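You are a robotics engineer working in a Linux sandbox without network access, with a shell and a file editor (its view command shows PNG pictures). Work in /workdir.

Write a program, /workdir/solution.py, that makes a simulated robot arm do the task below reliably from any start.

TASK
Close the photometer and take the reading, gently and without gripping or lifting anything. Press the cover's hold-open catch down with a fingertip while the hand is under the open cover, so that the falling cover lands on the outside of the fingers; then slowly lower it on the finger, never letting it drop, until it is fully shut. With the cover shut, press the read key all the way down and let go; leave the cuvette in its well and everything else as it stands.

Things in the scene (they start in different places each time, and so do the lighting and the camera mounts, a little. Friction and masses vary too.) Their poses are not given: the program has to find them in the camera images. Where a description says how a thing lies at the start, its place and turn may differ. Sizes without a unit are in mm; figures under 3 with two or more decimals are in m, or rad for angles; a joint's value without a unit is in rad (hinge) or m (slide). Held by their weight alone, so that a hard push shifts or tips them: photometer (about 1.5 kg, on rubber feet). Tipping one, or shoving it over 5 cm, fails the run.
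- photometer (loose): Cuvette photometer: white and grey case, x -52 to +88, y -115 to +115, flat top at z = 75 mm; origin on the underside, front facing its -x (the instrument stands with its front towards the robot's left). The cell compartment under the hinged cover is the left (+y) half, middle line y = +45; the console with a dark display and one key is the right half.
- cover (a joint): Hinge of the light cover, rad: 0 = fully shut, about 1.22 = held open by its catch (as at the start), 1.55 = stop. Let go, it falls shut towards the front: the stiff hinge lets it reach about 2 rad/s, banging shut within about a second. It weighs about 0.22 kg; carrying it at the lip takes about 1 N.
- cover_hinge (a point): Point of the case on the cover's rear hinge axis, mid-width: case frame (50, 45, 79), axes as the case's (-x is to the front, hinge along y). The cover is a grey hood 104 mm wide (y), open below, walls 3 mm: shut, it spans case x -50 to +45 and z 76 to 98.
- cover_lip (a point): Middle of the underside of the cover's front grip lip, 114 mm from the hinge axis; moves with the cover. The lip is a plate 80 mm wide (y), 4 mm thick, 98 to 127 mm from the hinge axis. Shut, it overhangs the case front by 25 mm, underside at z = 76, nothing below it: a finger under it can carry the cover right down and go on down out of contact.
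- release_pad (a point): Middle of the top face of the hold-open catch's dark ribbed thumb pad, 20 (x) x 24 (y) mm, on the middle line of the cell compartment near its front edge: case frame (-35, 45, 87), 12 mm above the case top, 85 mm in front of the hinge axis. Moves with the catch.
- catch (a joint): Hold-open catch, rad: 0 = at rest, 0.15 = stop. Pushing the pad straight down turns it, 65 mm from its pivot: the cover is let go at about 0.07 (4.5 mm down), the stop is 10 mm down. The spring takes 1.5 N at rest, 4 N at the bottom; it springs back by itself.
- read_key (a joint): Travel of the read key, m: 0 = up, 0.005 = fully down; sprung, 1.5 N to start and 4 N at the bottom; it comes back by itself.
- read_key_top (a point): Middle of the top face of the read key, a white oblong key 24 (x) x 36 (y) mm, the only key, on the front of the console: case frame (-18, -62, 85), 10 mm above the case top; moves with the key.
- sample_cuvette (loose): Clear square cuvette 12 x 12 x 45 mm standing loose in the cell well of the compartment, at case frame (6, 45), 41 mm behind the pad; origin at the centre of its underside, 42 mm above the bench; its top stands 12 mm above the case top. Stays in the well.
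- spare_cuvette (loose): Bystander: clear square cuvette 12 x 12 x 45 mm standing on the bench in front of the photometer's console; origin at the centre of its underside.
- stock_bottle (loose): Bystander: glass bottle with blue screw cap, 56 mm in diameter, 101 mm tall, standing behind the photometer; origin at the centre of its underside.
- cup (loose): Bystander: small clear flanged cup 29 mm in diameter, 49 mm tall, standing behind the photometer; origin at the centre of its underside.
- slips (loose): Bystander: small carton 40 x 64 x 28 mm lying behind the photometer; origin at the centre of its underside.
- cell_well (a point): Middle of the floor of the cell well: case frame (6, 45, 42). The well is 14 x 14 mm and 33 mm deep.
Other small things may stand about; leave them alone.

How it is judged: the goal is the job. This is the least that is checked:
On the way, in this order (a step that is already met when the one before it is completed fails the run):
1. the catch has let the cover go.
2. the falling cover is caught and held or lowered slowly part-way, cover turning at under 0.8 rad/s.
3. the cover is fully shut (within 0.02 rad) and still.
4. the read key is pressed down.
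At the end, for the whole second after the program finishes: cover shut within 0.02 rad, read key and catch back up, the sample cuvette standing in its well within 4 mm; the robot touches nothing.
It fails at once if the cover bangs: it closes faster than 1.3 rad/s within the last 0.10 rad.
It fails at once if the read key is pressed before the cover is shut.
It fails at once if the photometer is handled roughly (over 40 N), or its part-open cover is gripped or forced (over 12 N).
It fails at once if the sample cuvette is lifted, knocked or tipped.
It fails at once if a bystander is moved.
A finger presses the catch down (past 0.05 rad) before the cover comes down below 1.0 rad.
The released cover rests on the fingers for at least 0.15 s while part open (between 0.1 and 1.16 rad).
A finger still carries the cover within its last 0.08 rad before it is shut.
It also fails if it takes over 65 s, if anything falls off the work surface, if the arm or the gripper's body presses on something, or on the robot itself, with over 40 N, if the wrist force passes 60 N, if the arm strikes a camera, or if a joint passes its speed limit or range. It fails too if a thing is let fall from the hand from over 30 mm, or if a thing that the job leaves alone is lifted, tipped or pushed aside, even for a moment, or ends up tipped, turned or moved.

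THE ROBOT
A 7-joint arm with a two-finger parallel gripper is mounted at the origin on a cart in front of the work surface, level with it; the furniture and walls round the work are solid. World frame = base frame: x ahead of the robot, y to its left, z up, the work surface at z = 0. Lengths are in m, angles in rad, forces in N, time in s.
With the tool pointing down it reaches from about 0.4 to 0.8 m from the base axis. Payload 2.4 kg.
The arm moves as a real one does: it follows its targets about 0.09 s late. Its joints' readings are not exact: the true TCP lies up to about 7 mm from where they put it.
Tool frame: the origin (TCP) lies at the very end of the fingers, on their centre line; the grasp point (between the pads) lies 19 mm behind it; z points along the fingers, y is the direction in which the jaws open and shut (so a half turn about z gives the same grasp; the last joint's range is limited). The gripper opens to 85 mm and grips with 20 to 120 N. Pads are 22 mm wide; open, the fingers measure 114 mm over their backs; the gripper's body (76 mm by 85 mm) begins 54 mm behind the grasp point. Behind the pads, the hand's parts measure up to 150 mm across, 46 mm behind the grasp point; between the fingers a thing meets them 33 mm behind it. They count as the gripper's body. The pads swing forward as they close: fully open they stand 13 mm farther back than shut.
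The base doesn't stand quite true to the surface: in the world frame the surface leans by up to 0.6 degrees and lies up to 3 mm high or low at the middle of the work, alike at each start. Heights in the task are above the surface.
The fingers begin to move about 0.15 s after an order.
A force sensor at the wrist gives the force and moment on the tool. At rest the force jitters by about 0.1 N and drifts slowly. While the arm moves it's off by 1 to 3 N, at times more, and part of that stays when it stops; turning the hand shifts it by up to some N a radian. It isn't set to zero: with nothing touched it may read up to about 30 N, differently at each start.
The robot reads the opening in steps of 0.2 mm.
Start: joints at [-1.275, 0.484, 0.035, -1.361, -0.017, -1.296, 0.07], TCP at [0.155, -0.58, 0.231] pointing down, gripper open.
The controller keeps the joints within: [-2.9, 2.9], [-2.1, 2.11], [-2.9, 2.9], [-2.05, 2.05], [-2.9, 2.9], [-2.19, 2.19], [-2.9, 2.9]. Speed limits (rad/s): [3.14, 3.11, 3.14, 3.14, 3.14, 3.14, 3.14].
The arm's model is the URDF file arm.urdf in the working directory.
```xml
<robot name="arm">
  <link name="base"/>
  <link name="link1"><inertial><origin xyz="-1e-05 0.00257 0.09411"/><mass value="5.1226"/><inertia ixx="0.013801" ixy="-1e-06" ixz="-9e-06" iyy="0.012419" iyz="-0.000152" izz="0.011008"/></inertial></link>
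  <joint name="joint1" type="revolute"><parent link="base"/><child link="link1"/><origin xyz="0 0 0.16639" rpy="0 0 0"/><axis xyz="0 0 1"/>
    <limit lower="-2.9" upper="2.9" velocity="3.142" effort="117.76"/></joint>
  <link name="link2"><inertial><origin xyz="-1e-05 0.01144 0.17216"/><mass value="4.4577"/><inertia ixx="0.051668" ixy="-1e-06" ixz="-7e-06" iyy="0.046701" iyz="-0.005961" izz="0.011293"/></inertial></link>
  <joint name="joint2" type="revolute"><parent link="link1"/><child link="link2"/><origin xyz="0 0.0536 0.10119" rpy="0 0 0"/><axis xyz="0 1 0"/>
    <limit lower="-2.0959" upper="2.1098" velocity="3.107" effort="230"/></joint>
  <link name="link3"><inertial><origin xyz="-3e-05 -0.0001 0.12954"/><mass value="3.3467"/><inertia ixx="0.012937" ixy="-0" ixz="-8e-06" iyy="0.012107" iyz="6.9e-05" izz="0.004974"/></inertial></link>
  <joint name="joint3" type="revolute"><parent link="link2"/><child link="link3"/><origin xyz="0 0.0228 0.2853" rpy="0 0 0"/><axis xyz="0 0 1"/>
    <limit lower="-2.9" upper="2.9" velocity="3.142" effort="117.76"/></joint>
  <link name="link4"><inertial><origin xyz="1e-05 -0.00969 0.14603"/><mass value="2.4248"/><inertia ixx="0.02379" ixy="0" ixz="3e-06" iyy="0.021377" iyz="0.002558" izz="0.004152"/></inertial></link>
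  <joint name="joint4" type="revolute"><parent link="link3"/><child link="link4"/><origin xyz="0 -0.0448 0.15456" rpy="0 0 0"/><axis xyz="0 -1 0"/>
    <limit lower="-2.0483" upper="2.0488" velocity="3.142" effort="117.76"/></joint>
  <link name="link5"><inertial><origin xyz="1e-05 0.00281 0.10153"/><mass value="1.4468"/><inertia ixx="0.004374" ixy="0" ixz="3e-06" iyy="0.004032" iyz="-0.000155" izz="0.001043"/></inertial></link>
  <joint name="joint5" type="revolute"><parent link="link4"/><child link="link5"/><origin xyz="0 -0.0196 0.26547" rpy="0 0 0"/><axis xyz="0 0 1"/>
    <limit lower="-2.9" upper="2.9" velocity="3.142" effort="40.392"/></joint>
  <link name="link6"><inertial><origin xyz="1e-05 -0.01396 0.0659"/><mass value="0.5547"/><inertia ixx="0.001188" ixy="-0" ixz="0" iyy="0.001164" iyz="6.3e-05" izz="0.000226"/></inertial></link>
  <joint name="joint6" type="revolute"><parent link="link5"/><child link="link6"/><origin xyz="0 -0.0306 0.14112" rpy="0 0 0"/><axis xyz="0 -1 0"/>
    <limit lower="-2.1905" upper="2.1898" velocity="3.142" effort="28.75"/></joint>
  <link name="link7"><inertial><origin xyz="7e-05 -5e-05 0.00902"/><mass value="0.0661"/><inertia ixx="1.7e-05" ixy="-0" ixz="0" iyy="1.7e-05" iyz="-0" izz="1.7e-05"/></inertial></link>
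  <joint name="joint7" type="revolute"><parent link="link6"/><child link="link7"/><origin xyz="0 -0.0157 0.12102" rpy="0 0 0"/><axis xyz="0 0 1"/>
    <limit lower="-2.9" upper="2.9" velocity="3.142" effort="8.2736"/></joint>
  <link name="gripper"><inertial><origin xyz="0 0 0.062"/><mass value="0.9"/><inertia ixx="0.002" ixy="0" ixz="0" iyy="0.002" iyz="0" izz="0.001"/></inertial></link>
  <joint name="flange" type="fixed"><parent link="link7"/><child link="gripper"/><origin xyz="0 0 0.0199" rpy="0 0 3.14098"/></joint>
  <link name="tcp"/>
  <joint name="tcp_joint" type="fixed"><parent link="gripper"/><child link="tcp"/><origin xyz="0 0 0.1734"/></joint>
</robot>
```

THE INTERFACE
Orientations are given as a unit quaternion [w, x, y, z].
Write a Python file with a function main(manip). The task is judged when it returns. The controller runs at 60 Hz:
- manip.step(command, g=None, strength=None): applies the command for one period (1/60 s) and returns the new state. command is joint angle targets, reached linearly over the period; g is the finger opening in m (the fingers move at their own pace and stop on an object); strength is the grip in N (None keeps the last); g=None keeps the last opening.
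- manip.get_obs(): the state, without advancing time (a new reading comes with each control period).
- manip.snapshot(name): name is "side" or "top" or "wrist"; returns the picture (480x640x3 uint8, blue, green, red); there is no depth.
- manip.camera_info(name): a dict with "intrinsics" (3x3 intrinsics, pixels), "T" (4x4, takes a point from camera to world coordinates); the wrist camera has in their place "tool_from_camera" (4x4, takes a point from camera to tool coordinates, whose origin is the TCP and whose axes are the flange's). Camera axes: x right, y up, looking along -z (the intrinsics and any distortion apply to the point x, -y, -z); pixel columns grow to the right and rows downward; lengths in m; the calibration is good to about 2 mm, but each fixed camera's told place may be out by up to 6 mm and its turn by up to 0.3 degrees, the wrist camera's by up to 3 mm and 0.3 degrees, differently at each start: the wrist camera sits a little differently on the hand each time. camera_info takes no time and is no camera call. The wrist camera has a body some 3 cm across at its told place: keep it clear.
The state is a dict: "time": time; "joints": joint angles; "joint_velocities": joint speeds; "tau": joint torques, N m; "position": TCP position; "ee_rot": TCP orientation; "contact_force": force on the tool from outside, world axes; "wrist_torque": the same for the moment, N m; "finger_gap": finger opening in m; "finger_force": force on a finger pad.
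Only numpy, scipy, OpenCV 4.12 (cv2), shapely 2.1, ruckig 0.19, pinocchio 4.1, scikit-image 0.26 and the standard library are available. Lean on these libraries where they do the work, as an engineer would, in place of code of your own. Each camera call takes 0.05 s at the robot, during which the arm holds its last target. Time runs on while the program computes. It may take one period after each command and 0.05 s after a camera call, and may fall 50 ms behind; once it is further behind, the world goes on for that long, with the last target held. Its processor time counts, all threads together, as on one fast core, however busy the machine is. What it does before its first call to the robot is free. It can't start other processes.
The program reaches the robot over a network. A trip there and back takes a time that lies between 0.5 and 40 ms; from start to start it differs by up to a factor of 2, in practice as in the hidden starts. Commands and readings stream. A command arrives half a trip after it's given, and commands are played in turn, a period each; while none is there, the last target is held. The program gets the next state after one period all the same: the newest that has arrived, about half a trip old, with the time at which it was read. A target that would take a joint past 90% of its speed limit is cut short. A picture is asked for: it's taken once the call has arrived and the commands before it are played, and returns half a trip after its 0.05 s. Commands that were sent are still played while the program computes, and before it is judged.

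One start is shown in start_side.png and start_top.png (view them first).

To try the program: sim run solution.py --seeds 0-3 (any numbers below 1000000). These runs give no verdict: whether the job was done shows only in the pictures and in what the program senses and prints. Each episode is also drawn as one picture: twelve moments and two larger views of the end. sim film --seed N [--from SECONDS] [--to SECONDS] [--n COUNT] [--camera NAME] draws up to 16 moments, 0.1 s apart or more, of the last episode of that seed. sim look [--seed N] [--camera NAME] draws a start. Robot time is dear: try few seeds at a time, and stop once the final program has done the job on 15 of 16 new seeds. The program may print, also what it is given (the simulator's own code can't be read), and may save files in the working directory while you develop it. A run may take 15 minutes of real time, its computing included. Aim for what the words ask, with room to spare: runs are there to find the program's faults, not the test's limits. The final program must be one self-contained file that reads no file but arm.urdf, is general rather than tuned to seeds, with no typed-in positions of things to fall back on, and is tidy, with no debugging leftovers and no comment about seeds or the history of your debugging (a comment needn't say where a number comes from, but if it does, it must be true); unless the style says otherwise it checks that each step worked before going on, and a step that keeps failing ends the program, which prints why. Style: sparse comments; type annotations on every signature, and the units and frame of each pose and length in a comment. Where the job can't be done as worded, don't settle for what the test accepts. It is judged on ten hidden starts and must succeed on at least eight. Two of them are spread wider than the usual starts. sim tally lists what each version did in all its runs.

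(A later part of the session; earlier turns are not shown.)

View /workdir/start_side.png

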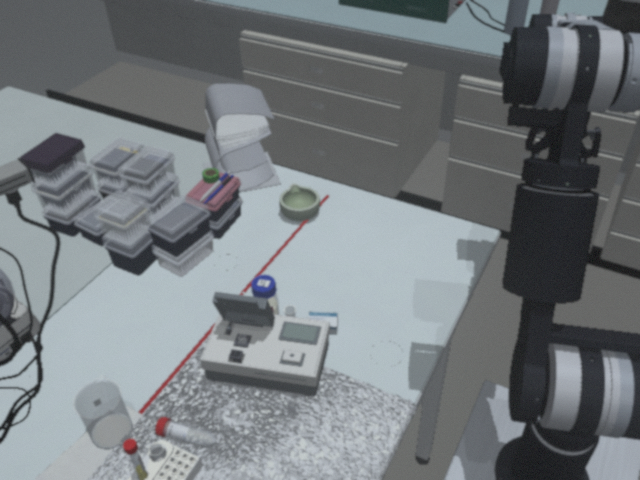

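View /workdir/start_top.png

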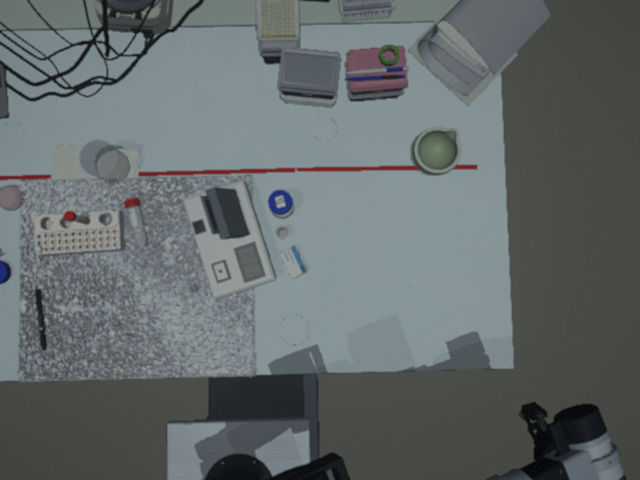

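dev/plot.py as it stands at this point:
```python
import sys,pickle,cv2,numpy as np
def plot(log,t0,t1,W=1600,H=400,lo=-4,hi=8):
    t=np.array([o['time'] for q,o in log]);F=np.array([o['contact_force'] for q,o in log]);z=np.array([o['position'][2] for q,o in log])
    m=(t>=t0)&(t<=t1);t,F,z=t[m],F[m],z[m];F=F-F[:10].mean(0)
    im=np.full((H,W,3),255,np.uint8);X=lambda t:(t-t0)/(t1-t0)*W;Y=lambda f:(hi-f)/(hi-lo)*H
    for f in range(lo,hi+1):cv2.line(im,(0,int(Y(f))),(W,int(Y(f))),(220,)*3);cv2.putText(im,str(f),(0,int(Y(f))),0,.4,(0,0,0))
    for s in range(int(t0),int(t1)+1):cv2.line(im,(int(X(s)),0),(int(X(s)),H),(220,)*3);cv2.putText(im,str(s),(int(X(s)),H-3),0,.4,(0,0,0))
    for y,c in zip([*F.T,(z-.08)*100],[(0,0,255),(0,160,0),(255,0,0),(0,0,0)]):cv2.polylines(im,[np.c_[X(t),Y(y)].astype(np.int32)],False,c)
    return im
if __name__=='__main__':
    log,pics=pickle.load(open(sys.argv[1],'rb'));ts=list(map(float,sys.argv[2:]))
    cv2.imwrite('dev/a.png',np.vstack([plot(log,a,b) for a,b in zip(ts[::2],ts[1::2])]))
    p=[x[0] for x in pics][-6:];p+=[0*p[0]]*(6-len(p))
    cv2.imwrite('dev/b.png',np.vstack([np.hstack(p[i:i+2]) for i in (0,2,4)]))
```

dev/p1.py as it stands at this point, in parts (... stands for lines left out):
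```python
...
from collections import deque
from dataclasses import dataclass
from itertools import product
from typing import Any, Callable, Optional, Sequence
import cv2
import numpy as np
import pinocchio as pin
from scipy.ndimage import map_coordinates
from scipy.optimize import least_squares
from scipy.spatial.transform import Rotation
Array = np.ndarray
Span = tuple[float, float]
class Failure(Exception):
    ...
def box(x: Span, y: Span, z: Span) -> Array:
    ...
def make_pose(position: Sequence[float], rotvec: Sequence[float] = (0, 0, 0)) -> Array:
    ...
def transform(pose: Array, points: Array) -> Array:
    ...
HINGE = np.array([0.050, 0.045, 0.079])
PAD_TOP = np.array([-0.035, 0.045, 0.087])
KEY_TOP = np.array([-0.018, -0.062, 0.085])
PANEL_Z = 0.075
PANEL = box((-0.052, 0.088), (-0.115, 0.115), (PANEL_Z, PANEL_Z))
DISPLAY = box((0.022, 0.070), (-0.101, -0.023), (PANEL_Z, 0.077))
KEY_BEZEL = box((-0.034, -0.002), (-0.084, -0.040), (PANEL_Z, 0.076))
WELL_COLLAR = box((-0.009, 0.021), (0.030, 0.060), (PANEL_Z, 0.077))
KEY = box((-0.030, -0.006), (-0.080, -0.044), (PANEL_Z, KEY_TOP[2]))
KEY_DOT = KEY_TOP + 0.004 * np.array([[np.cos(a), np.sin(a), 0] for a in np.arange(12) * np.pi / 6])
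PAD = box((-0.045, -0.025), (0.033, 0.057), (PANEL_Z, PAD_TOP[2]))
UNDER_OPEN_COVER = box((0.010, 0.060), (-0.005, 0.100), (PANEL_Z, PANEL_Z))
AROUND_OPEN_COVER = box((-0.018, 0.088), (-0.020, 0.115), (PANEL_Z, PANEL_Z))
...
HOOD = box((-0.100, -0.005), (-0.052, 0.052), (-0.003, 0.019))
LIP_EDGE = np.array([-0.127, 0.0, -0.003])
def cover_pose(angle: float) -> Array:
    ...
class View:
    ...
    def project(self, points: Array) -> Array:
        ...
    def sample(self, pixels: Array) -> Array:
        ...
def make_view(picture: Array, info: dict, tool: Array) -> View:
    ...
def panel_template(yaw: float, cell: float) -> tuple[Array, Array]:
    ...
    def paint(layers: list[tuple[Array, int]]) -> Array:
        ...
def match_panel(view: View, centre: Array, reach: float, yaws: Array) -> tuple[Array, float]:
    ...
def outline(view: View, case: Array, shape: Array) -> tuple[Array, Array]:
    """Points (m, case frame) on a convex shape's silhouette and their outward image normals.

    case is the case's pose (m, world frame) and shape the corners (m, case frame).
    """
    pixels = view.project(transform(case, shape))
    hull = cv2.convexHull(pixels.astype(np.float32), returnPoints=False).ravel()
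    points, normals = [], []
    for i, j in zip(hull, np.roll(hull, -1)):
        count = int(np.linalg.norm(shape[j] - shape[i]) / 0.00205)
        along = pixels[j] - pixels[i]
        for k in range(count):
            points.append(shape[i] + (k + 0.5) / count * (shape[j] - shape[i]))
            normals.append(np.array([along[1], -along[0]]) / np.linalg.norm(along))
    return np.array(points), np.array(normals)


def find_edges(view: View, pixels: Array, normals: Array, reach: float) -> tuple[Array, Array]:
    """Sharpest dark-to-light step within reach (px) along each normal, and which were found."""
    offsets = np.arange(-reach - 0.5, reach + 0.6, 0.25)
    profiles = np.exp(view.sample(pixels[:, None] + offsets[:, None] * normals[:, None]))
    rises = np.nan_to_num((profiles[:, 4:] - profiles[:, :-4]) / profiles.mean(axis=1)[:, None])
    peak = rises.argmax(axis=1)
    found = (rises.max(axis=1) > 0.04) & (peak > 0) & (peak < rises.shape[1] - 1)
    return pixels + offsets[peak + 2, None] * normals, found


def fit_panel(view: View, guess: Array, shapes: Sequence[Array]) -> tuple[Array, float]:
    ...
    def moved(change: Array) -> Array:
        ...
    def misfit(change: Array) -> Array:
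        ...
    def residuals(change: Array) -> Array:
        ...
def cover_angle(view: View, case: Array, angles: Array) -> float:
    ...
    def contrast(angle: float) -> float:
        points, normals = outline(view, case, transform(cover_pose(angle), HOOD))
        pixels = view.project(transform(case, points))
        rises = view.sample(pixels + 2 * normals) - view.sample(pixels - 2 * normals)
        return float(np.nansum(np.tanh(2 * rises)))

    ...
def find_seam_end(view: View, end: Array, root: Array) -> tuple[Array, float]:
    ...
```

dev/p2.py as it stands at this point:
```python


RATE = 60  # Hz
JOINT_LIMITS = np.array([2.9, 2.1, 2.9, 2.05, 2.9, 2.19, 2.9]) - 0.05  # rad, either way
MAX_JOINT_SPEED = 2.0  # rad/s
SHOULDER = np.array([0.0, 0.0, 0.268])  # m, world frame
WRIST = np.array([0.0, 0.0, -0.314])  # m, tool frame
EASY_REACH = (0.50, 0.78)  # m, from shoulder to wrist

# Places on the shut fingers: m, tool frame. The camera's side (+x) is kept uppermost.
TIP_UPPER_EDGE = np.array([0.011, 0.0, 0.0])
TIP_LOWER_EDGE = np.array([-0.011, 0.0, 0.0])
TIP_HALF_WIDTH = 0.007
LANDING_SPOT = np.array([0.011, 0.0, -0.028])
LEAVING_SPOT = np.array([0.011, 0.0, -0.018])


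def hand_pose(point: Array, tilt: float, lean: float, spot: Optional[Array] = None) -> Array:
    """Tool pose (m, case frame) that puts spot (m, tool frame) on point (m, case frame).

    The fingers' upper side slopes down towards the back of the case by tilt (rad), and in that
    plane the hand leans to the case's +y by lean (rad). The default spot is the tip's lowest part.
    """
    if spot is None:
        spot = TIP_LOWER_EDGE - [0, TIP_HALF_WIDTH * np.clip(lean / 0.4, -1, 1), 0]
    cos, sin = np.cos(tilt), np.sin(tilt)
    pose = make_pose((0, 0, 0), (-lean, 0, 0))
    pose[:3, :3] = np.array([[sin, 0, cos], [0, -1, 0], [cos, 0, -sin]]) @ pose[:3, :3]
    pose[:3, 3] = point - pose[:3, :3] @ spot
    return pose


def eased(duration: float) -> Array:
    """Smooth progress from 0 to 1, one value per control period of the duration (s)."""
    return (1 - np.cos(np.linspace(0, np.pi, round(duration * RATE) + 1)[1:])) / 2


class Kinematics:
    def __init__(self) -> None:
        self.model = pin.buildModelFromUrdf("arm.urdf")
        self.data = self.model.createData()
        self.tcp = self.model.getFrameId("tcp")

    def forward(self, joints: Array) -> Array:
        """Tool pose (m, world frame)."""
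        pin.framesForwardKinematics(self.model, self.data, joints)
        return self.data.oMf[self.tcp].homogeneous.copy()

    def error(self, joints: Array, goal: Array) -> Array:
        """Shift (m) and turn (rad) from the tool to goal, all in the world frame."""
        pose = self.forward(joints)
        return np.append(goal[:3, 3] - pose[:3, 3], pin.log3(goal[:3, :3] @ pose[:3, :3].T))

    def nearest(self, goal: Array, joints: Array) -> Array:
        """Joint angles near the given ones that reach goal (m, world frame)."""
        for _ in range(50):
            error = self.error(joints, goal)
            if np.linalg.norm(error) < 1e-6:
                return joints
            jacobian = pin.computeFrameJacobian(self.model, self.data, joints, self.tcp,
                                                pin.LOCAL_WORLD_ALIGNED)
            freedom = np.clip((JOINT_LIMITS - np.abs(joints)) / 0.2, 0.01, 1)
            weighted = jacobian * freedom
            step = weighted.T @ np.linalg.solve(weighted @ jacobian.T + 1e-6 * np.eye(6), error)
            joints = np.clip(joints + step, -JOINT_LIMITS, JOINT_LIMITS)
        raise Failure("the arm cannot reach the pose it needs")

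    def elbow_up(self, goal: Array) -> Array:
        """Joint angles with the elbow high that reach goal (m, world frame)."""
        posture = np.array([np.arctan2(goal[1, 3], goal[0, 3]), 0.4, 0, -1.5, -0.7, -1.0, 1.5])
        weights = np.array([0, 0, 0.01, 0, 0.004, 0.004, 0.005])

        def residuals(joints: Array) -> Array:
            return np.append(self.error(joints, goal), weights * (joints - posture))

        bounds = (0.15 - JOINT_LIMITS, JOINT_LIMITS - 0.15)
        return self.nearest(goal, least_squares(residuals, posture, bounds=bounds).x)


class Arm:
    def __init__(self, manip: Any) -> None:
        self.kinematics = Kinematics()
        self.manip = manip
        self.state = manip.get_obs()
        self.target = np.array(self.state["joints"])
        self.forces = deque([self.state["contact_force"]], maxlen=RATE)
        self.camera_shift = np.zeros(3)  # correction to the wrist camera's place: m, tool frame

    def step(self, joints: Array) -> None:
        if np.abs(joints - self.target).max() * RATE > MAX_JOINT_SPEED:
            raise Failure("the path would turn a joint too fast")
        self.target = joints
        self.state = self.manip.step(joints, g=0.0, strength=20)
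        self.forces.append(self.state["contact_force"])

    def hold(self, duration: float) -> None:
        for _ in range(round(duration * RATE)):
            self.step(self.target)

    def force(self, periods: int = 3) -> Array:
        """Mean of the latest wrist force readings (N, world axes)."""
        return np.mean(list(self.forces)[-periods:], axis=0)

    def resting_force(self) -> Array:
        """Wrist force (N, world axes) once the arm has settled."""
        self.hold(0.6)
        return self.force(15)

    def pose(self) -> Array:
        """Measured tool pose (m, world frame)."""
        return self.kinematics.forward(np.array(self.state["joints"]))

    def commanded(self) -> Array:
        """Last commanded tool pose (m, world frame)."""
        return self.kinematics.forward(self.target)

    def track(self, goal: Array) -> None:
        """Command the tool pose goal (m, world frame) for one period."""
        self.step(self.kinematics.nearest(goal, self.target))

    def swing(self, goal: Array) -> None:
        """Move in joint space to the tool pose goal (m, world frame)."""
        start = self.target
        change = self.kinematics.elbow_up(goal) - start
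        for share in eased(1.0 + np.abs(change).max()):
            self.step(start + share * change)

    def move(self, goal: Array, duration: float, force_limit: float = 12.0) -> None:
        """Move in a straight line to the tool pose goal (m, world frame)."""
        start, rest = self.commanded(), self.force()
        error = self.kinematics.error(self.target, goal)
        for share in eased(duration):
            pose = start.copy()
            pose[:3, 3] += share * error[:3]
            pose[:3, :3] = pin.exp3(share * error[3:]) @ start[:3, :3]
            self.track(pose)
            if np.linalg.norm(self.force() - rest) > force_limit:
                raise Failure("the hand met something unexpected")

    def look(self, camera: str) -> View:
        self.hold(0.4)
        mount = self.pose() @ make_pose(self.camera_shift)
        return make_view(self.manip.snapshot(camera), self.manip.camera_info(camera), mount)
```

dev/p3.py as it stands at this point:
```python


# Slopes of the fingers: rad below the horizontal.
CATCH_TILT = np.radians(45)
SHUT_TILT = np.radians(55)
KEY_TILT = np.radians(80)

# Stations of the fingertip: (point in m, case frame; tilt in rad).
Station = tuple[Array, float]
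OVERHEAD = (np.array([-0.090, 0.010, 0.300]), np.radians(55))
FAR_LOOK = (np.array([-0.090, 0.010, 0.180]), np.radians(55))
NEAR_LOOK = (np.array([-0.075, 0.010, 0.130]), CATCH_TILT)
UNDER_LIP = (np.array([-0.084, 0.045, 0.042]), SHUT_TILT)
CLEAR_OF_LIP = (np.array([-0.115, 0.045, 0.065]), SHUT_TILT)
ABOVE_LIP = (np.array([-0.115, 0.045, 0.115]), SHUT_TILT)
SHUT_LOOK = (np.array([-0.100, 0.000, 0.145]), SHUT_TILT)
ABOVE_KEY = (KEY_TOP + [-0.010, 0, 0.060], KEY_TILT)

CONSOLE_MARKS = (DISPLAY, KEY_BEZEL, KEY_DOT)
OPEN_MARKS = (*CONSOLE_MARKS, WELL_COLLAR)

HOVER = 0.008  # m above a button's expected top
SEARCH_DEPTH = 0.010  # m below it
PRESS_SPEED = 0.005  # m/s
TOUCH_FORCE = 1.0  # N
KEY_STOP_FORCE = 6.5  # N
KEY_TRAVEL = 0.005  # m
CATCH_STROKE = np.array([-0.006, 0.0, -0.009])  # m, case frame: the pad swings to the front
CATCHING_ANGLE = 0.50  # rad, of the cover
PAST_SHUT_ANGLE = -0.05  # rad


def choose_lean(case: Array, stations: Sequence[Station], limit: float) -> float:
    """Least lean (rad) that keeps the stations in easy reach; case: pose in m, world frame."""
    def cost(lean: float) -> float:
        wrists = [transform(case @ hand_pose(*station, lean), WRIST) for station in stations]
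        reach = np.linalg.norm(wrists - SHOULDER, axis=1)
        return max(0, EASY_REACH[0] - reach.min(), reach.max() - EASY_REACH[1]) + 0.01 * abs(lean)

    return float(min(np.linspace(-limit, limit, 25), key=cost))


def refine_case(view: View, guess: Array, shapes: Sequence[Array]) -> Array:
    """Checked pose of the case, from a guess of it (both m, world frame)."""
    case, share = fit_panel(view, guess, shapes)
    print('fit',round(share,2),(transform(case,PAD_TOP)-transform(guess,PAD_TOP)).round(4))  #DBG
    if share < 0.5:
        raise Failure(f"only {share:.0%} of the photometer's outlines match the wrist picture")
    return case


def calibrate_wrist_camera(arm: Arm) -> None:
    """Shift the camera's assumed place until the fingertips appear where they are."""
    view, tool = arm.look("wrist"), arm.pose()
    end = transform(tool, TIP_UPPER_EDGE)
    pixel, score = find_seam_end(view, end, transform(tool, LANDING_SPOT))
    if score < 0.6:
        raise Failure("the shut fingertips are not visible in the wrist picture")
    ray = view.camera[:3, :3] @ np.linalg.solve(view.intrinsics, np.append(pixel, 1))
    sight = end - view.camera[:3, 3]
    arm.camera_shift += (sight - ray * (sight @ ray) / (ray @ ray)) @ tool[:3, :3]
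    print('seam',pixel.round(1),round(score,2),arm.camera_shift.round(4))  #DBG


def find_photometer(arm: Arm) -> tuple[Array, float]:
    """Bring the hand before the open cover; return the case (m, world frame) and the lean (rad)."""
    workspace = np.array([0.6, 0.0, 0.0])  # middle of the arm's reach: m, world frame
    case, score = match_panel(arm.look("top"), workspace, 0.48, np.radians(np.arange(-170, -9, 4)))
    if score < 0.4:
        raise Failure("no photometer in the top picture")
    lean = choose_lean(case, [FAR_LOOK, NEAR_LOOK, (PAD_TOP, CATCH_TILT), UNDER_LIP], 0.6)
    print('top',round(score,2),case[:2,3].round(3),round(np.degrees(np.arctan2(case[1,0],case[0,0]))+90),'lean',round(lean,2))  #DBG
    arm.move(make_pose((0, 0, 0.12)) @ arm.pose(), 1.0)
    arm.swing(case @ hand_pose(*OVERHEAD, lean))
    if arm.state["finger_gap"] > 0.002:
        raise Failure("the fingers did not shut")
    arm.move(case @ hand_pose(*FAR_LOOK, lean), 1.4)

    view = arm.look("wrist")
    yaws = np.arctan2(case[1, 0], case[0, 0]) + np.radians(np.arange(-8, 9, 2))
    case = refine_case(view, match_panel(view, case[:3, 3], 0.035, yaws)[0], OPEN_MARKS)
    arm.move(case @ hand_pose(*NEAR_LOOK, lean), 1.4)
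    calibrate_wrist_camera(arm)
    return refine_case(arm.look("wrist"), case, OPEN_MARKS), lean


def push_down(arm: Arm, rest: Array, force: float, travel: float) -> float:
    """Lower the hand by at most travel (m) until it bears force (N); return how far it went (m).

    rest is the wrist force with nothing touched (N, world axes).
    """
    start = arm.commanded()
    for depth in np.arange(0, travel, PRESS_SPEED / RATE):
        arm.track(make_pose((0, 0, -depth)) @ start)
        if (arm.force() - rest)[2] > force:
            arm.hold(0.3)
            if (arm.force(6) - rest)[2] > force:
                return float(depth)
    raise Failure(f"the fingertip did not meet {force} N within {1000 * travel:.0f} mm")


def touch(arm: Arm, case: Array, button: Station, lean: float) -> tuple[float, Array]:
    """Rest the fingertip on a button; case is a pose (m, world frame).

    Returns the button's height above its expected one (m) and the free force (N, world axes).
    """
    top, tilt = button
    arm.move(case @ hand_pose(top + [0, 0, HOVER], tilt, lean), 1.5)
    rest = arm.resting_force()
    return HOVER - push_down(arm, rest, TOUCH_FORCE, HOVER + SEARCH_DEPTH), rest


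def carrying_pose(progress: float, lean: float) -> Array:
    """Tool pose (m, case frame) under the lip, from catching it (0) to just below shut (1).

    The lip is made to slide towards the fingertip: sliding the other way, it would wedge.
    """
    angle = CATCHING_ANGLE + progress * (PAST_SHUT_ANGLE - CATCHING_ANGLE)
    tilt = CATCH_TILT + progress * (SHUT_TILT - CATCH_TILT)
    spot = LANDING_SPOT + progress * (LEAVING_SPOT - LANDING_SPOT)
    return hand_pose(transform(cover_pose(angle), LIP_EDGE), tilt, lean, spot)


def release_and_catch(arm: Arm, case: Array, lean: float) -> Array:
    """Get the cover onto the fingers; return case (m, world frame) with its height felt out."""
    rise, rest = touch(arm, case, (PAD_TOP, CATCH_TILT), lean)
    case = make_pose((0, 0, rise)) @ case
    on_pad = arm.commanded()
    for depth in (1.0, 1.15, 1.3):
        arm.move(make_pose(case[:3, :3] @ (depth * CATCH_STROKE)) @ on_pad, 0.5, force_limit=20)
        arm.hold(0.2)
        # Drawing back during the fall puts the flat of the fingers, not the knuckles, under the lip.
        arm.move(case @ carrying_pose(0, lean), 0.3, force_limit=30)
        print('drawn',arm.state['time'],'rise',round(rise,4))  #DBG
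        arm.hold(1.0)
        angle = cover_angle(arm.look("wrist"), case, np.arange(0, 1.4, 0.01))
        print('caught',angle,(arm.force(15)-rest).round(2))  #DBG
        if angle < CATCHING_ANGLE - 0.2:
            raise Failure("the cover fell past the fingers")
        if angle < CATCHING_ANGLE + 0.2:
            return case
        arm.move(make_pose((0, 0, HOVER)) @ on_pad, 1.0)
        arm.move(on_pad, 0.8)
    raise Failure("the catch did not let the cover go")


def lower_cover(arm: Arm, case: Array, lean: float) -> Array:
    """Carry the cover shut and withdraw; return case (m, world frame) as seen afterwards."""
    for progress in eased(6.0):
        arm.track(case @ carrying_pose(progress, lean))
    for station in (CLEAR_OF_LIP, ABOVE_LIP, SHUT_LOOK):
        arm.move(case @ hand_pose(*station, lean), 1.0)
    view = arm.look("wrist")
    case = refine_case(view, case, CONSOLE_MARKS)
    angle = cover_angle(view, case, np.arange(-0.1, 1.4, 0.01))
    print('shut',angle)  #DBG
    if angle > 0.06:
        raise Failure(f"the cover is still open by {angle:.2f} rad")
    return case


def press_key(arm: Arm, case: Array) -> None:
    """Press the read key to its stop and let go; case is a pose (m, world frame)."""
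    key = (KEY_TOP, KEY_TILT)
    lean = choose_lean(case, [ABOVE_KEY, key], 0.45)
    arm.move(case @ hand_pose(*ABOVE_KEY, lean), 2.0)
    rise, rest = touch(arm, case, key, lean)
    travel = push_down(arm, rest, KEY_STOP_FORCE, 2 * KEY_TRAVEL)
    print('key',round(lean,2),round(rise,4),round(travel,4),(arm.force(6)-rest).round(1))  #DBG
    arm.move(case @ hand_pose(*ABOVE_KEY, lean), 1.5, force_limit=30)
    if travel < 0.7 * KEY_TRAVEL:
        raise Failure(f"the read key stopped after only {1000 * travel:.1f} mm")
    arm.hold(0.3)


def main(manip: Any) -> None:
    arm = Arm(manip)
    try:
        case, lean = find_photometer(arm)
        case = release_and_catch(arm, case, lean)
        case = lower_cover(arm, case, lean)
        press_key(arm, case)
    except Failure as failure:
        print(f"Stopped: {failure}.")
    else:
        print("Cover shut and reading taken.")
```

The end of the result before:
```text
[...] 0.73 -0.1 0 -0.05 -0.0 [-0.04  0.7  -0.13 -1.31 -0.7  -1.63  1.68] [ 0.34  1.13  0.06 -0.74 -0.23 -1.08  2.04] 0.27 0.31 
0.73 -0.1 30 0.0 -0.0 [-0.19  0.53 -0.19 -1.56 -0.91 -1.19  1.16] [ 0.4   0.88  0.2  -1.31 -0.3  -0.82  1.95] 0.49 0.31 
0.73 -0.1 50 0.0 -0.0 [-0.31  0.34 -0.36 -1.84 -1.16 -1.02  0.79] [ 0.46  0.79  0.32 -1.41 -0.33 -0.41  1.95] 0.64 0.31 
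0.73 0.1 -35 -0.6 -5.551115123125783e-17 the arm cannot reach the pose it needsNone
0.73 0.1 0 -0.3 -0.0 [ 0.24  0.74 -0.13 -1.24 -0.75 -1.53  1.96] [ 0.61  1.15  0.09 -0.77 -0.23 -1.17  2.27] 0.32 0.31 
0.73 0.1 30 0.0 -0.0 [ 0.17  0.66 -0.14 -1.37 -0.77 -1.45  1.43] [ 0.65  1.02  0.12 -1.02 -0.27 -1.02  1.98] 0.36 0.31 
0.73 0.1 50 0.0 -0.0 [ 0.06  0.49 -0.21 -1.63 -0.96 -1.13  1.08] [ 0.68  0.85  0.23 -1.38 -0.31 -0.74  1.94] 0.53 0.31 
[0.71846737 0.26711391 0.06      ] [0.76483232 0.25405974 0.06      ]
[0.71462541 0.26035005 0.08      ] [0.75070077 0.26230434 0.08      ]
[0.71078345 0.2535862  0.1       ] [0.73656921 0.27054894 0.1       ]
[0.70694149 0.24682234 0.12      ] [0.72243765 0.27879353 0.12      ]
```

```bash
cd /workdir; cat > dev/build.sh <<'E'
cat dev/p1.py dev/p2.py dev/p3.py dev/wrap.py > dev/trial.py
cat dev/p1.py dev/p2.py dev/p3.py | grep -v '#DBG' > solution.py
E
sh dev/build.sh; sim run dev/trial.py --seeds 1,14,20;python3 dev/plot.py dev/logs/454005.pkl 11.8 18 11.8 38
```

View /workdir/dev/a.png

```text
seed 1: ran (41.53 s, 1.7 s of it while the program computed)
  peaks (forces smoothed over 0.04 s; joint_speed as a share of its limit): {'wrist_N': 9.31, 'joint_speed': 0.32}
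  printed:
    dev/logs/454005.pkl
    top 0.86 [0.65  0.045] 40 lean 0.0
    fit 0.87 [-0.0014  0.0021  0.0038]
    seam [369.8 293.7] 0.91 [0.0033 0.0016 0.0012]
    fit 0.79 [-0.0001 -0.0031  0.0023]
    drawn 15.2083 rise -0.0029
    caught 1.0 [-0.07 -0.01 -0.04]
    drawn 19.625 rise -0.0029
    caught 0.55 [-1.22  1.16 -0.16]
    fit 0.97 [-0.0002 -0.0003  0.0026]
    shut 0.019999999999999934
    key -0.0 -0.0003 0.0054 [-3.1  1.3  8.7]
    Cover shut and reading taken.
seed 14: ran (45.81 s, 1.82 s of it while the program computed)
  peaks (forces smoothed over 0.04 s; joint_speed as a share of its limit): {'wrist_N': 12.38, 'joint_speed': 0.3}
  printed:
    dev/logs/430350.pkl
    top 0.93 [ 0.522 -0.272] 36 lean 0.55
    fit 0.86 [-0.0003  0.0038  0.0033]
    seam [378.8 293.7] 0.82 [ 0.0032 -0.0012  0.0014]
    fit 0.89 [ 0.0018 -0.0023  0.0006]
    drawn 14.8917 rise -0.0037
    caught 0.96 [ 0.1  -0.09 -0.04]
    drawn 19.3083 rise -0.0037
    caught 0.74 [-1.18  3.67  0.92]
    drawn 23.7333 rise -0.0037
    caught 0.5 [-0.31  1.33 -0.49]
    fit 0.94 [ 0.0024 -0.0008  0.0041]
    shut -5.551115123125783e-17
    key -0.0 -0.0011 0.0053 [-2.4  2.4  9.5]
    Cover shut and reading taken.
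seed 20: ran (42.22 s, 1.77 s of it while the program computed)
  peaks (forces smoothed over 0.04 s; joint_speed as a share of its limit): {'wrist_N': 10.63, 'joint_speed': 0.32}
  printed:
    dev/logs/460765.pkl
    top 0.64 [ 0.545 -0.11 ] 0 lean 0.0
    fit 0.76 [0.0022 0.003  0.0039]
    seam [377.8 290.7] 0.95 [ 0.0023 -0.0009  0.001 ]
    fit 0.68 [ 0.0004 -0.0017  0.0015]
    drawn 15.6417 rise -0.0043
    caught 0.96 [ 0.04 -0.15 -0.12]
    drawn 20.0583 rise -0.0043
    caught 0.53 [ 0.36  1.54 -0.49]
    fit 0.71 [-0.0001 -0.0003  0.0039]
    shut -5.551115123125783e-17
    key -0.0 -0.0014 0.0053 [-2.4  1.9 10.2]
    Cover shut and reading taken.
seed 1 drawn, picture: /workdir/pics/film_10_1.png
seed 14 drawn, picture: /workdir/pics/film_10_14.png
seed 20 drawn, picture: /workdir/pics/film_10_20.png
3 run
```

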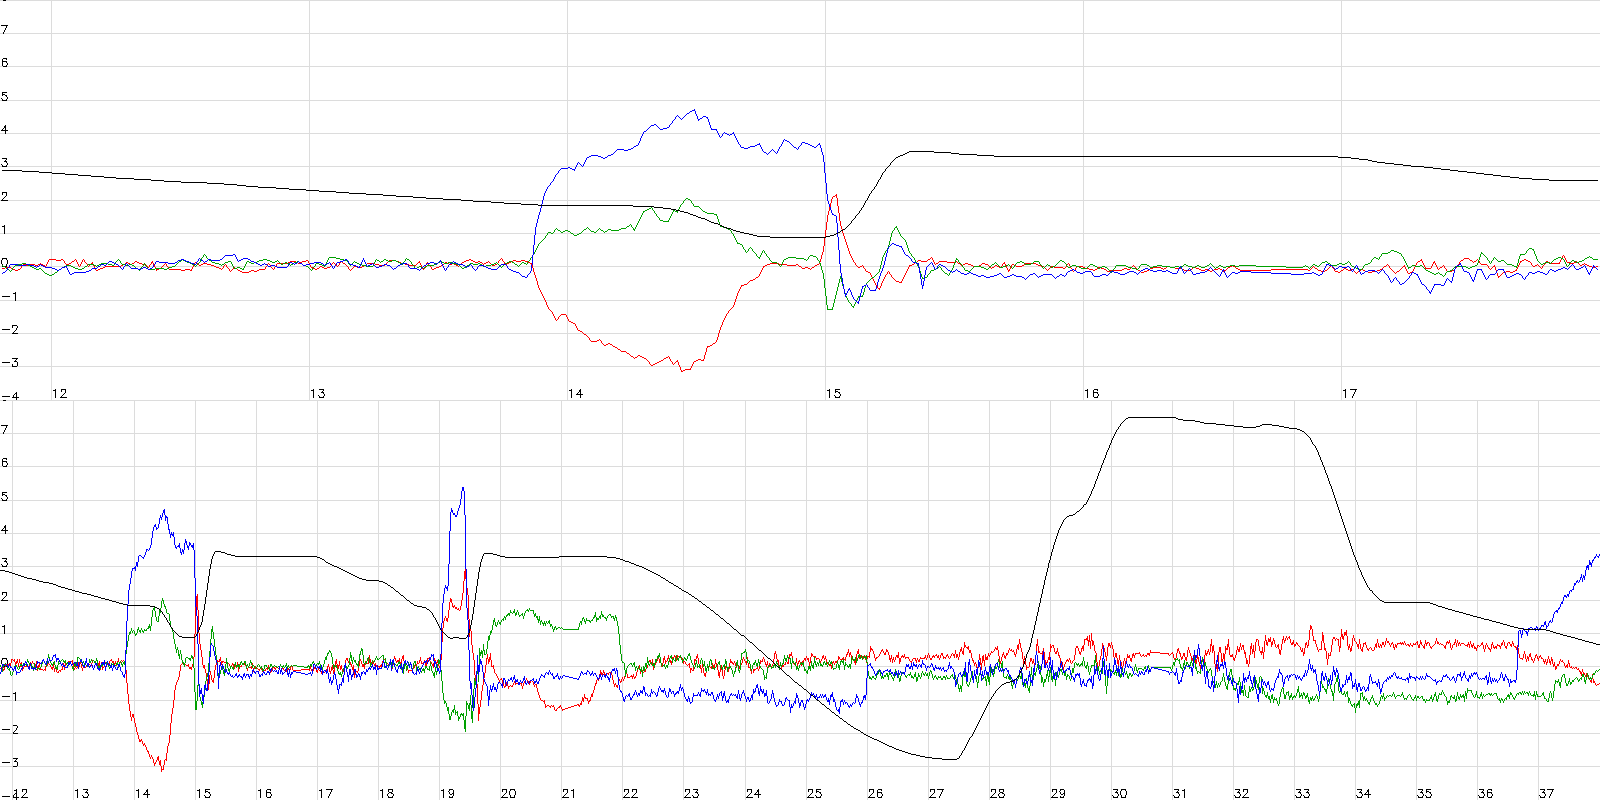

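```bash
cd /workdir; python3 dev/plot.py dev/logs/430350.pkl 12 28
```

View /workdir/dev/b.png

View /workdir/dev/a.png

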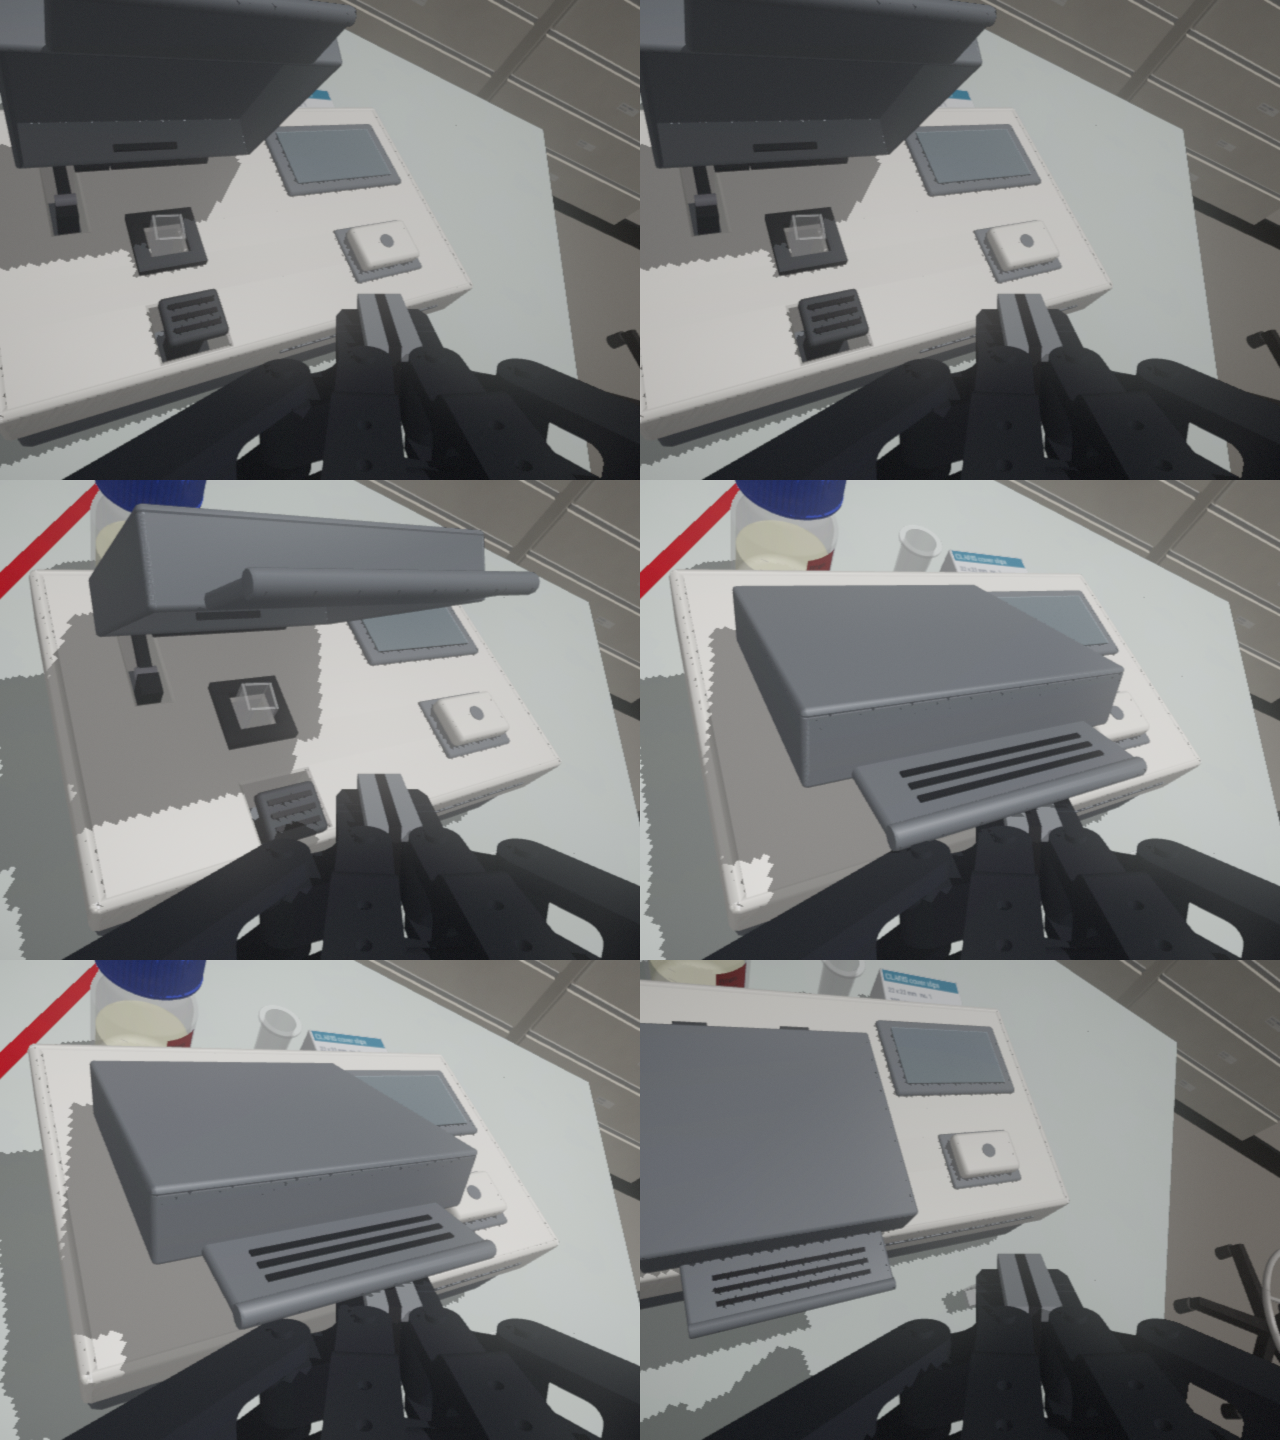

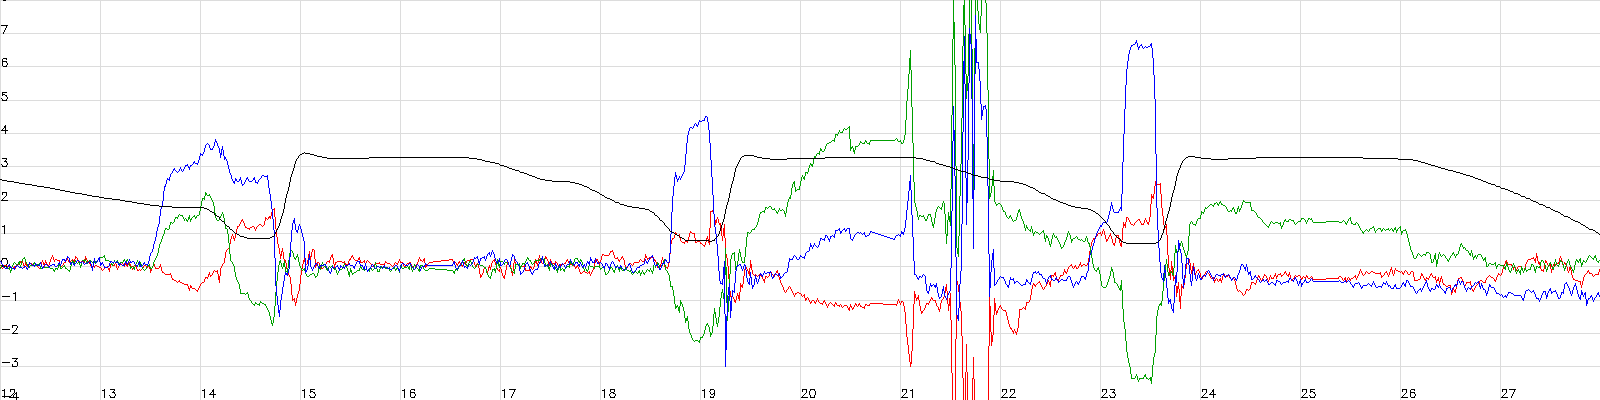

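```bash
cd /workdir; python3 - <<'E'
s=open('dev/p1.py').read()
old=s[s.index("        for k in range(count):"):s.index("def find_edges")]
s=s.replace(old,'''        shares = (np.arange(count)[:, None] + 0.5) / max(count, 1)
        points.append(shape[i] + shares * (shape[j] - shape[i]))
        normals.append(np.tile([along[1], -along[0]], (count, 1)) / np.linalg.norm(along))
    return np.vstack(points), np.vstack(normals)


''').replace("int(np.linalg.norm(shape[j] - shape[i]) / 0.00205)","round(np.linalg.norm(shape[j] - shape[i]) / 0.002)")
s=s.replace('''        rises = view.sample(pixels + 2 * normals) - view.sample(pixels - 2 * normals)
''','''        across = np.array([1, 3, 6])[:, None, None] * normals  # px
        rises = view.sample(pixels + across) - view.sample(pixels - across)
''')
open('dev/p1.py','w').write(s)

s=open('dev/p2.py').read()
s=s.replace('''    def look(self, camera: str) -> View:
        self.hold(0.4)''','''    def look(self, camera: str, settle: float = 0.4) -> View:
        self.hold(settle)''')
s=s.replace("LANDING_SPOT = np.array([0.011, 0.0, -0.028])\nLEAVING_SPOT = np.array([0.011, 0.0, -0.018])","LANDING_SPOT = np.array([0.011, 0.0, -0.027])\nRESTING_SPOT = np.array([0.011, 0.0, -0.024])\nLEAVING_SPOT = np.array([0.011, 0.0, -0.016])")
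open('dev/p2.py','w').write(s)

s=open('dev/p3.py').read()
s=s.replace("CATCHING_ANGLE = 0.50  # rad, of the cover\nPAST_SHUT_ANGLE = -0.05  # rad\n","\n# Angles of the cover: rad.\nDRAW_BACK_ANGLE = 1.0\nCATCHING_ANGLE = 0.45\nPAST_SHUT_ANGLE = -0.05\n")
s=s.replace("spot = LANDING_SPOT + progress * (LEAVING_SPOT - LANDING_SPOT)","spot = RESTING_SPOT + progress * (LEAVING_SPOT - RESTING_SPOT)")
a=s.index("def release_and_catch");b=s.index("def lower_cover")
s=s[:a]+'''def touch_pad(arm: Arm, case: Array, lean: float) -> Array:
    """Rest the fingertip on the pad; return case (m, world frame) corrected by the felt height.

    The height error is put down to the camera's place along its line of sight to the fingertip.
    """
    rise, _ = touch(arm, case, (PAD_TOP, CATCH_TILT), lean)
    tool = arm.pose()
    sight = np.array(arm.manip.camera_info("wrist")["tool_from_camera"])[:3, 3] - TIP_UPPER_EDGE
    shift = sight * rise / (tool[2, :3] @ sight)  # m, tool frame
    arm.camera_shift += shift
    print('rise',round(rise,4))  #DBG
    return make_pose(tool[:3, :3] @ shift) @ case


def await_fall(arm: Arm, case: Array) -> None:
    """Keep the pad down while the catch could still brake the cover; case: m, world frame."""
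    deadline = arm.state["time"] + 0.6
    while arm.state["time"] < deadline:
        view = arm.look("wrist", settle=1 / RATE)
        print(' fall',round(arm.manip.get_obs()['time']-deadline+.6,2),round(cover_angle(view, case, np.arange(0.6, 1.25, 0.02)),2),end='')  #DBG
        if cover_angle(view, case, np.arange(0.6, 1.25, 0.02)) < DRAW_BACK_ANGLE:
            return


def release_and_catch(arm: Arm, case: Array, lean: float) -> None:
    """From resting on the pad, get the cover onto the fingers; case: m, world frame."""
    on_pad = arm.commanded()
    lip = transform(cover_pose(CATCHING_ANGLE), LIP_EDGE)  # m, case frame
    for depth in (1.0, 1.1, 1.2):
        arm.move(make_pose(case[:3, :3] @ (depth * CATCH_STROKE)) @ on_pad, 0.5, force_limit=20)
        arm.hold(0.1)
        await_fall(arm, case)
        print(' draw',arm.manip.get_obs()['time'])  #DBG
        # Drawing back puts the flat of the fingers, not the knuckles, under the falling lip.
        arm.move(case @ hand_pose(lip, CATCH_TILT, lean, LANDING_SPOT), 0.25, force_limit=30)
        arm.move(case @ carrying_pose(0, lean), 1.0)
        angle = cover_angle(arm.look("wrist"), case, np.arange(0, 1.4, 0.01))
        print('caught',round(angle,2))  #DBG
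        if angle < CATCHING_ANGLE - 0.25:
            raise Failure("the cover fell past the fingers")
        if angle < CATCHING_ANGLE + 0.15:
            return
        arm.move(make_pose((0, 0, HOVER)) @ on_pad, 2.0, force_limit=3)
        arm.move(on_pad, 0.8)
    raise Failure("the catch did not let the cover go")


'''+s[b:]
s=s.replace("        case = release_and_catch(arm, case, lean)\n","        case = touch_pad(arm, case, lean)\n        release_and_catch(arm, case, lean)\n")
open('dev/p3.py','w').write(s)
E
sh dev/build.sh
cat > dev/x.py <<'E'
DRAW_BACK_ANGLE=1.07
def main(manip):
    arm=Arm(manip);case,lean=find_photometer(arm);case=touch_pad(arm,case,lean);release_and_catch(arm,case,lean)
E
cat dev/p1.py dev/p2.py dev/p3.py dev/x.py dev/wrap.py > dev/early.py; sim run dev/early.py --seeds 1,20; sim run dev/trial.py --seeds 14,11; python3 dev/plot.py dev/logs/430350.pkl 12.5 18 12 28
```

View /workdir/dev/a.png

```text
seed 1: ran (18.17 s, 1.21 s of it while the program computed)
  peaks (forces smoothed over 0.04 s; joint_speed as a share of its limit): {'wrist_N': 5.76, 'joint_speed': 0.32}
  printed:
    dev/logs/454005.pkl
    top 0.86 [0.65  0.045] 40 lean 0.0
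    fit 0.85 [-0.0013  0.002   0.0038]
    seam [369.8 293.7] 0.91 [0.0033 0.0016 0.0012]
    fit 0.79 [-0.0002 -0.003   0.0025]
    rise -0.0031
     fall 0.08 1.14 fall 0.17 1.08 fall 0.25 1.02 draw 15.0917
    caught 0.44
seed 20: ran (18.47 s, 1.25 s of it while the program computed)
  peaks (forces smoothed over 0.04 s; joint_speed as a share of its limit): {'wrist_N': 7.15, 'joint_speed': 0.32}
  printed:
    dev/logs/460765.pkl
    top 0.64 [ 0.545 -0.11 ] 0 lean 0.0
    fit 0.77 [0.0022 0.003  0.0039]
    seam [377.8 290.7] 0.95 [ 0.0023 -0.0009  0.001 ]
    fit 0.68 [ 0.0004 -0.0017  0.0014]
    rise -0.0042
     fall 0.08 1.12 fall 0.17 1.06 draw 15.375
    caught 0.44
seed 1 drawn, picture: /workdir/pics/film_12_1.png
seed 20 drawn, picture: /workdir/pics/film_12_20.png
2 run
seed 14: ran (35.94 s, 1.15 s of it while the program computed)
  peaks (forces smoothed over 0.04 s; joint_speed as a share of its limit): {'wrist_N': 10.18, 'joint_speed': 0.3}
  printed:
    dev/logs/430350.pkl
    top 0.93 [ 0.522 -0.272] 36 lean 0.55
    fit 0.86 [-0.0002  0.0039  0.0032]
    seam [378.8 293.7] 0.82 [ 0.0032 -0.0012  0.0014]
    fit 0.87 [ 0.0017 -0.0022  0.0008]
    rise -0.0038
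     fall 0.08 1.1 fall 0.17 1.06 fall 0.25 0.98 draw 14.775
    caught 0.42
    fit 0.91 [-0.0006  0.0005  0.0001]
    shut 0.00999999999999994
    key -0.0 0.003 0.0054 [-2.6  2.4  9.5]
    Cover shut and reading taken.
seed 11: ran (36.28 s, 1.18 s of it while the program computed)
  peaks (forces smoothed over 0.04 s; joint_speed as a share of its limit): {'wrist_N': 9.58, 'joint_speed': 0.33}
  printed:
    dev/logs/431522.pkl
    top 0.89 [ 0.52 -0.2 ] -24 lean 0.0
    fit 0.94 [0.0008 0.0008 0.0011]
    seam [378.7 295.7] 0.89 [ 0.0037 -0.0012  0.0017]
    fit 0.91 [-0.0006 -0.0037  0.0021]
    rise -0.0023
     fall 0.08 1.12 fall 0.17 1.06 fall 0.25 1.0 fall 0.33 0.92 draw 15.1667
    caught 0.43
    fit 0.98 [-0.      0.0005 -0.001 ]
    shut 0.00999999999999994
    key -0.0 0.0033 0.0053 [-1.8  1.6  9.2]
    Cover shut and reading taken.
seed 11 drawn, picture: /workdir/pics/film_14_11.png
seed 14 drawn, picture: /workdir/pics/film_14_14.png
2 run
```

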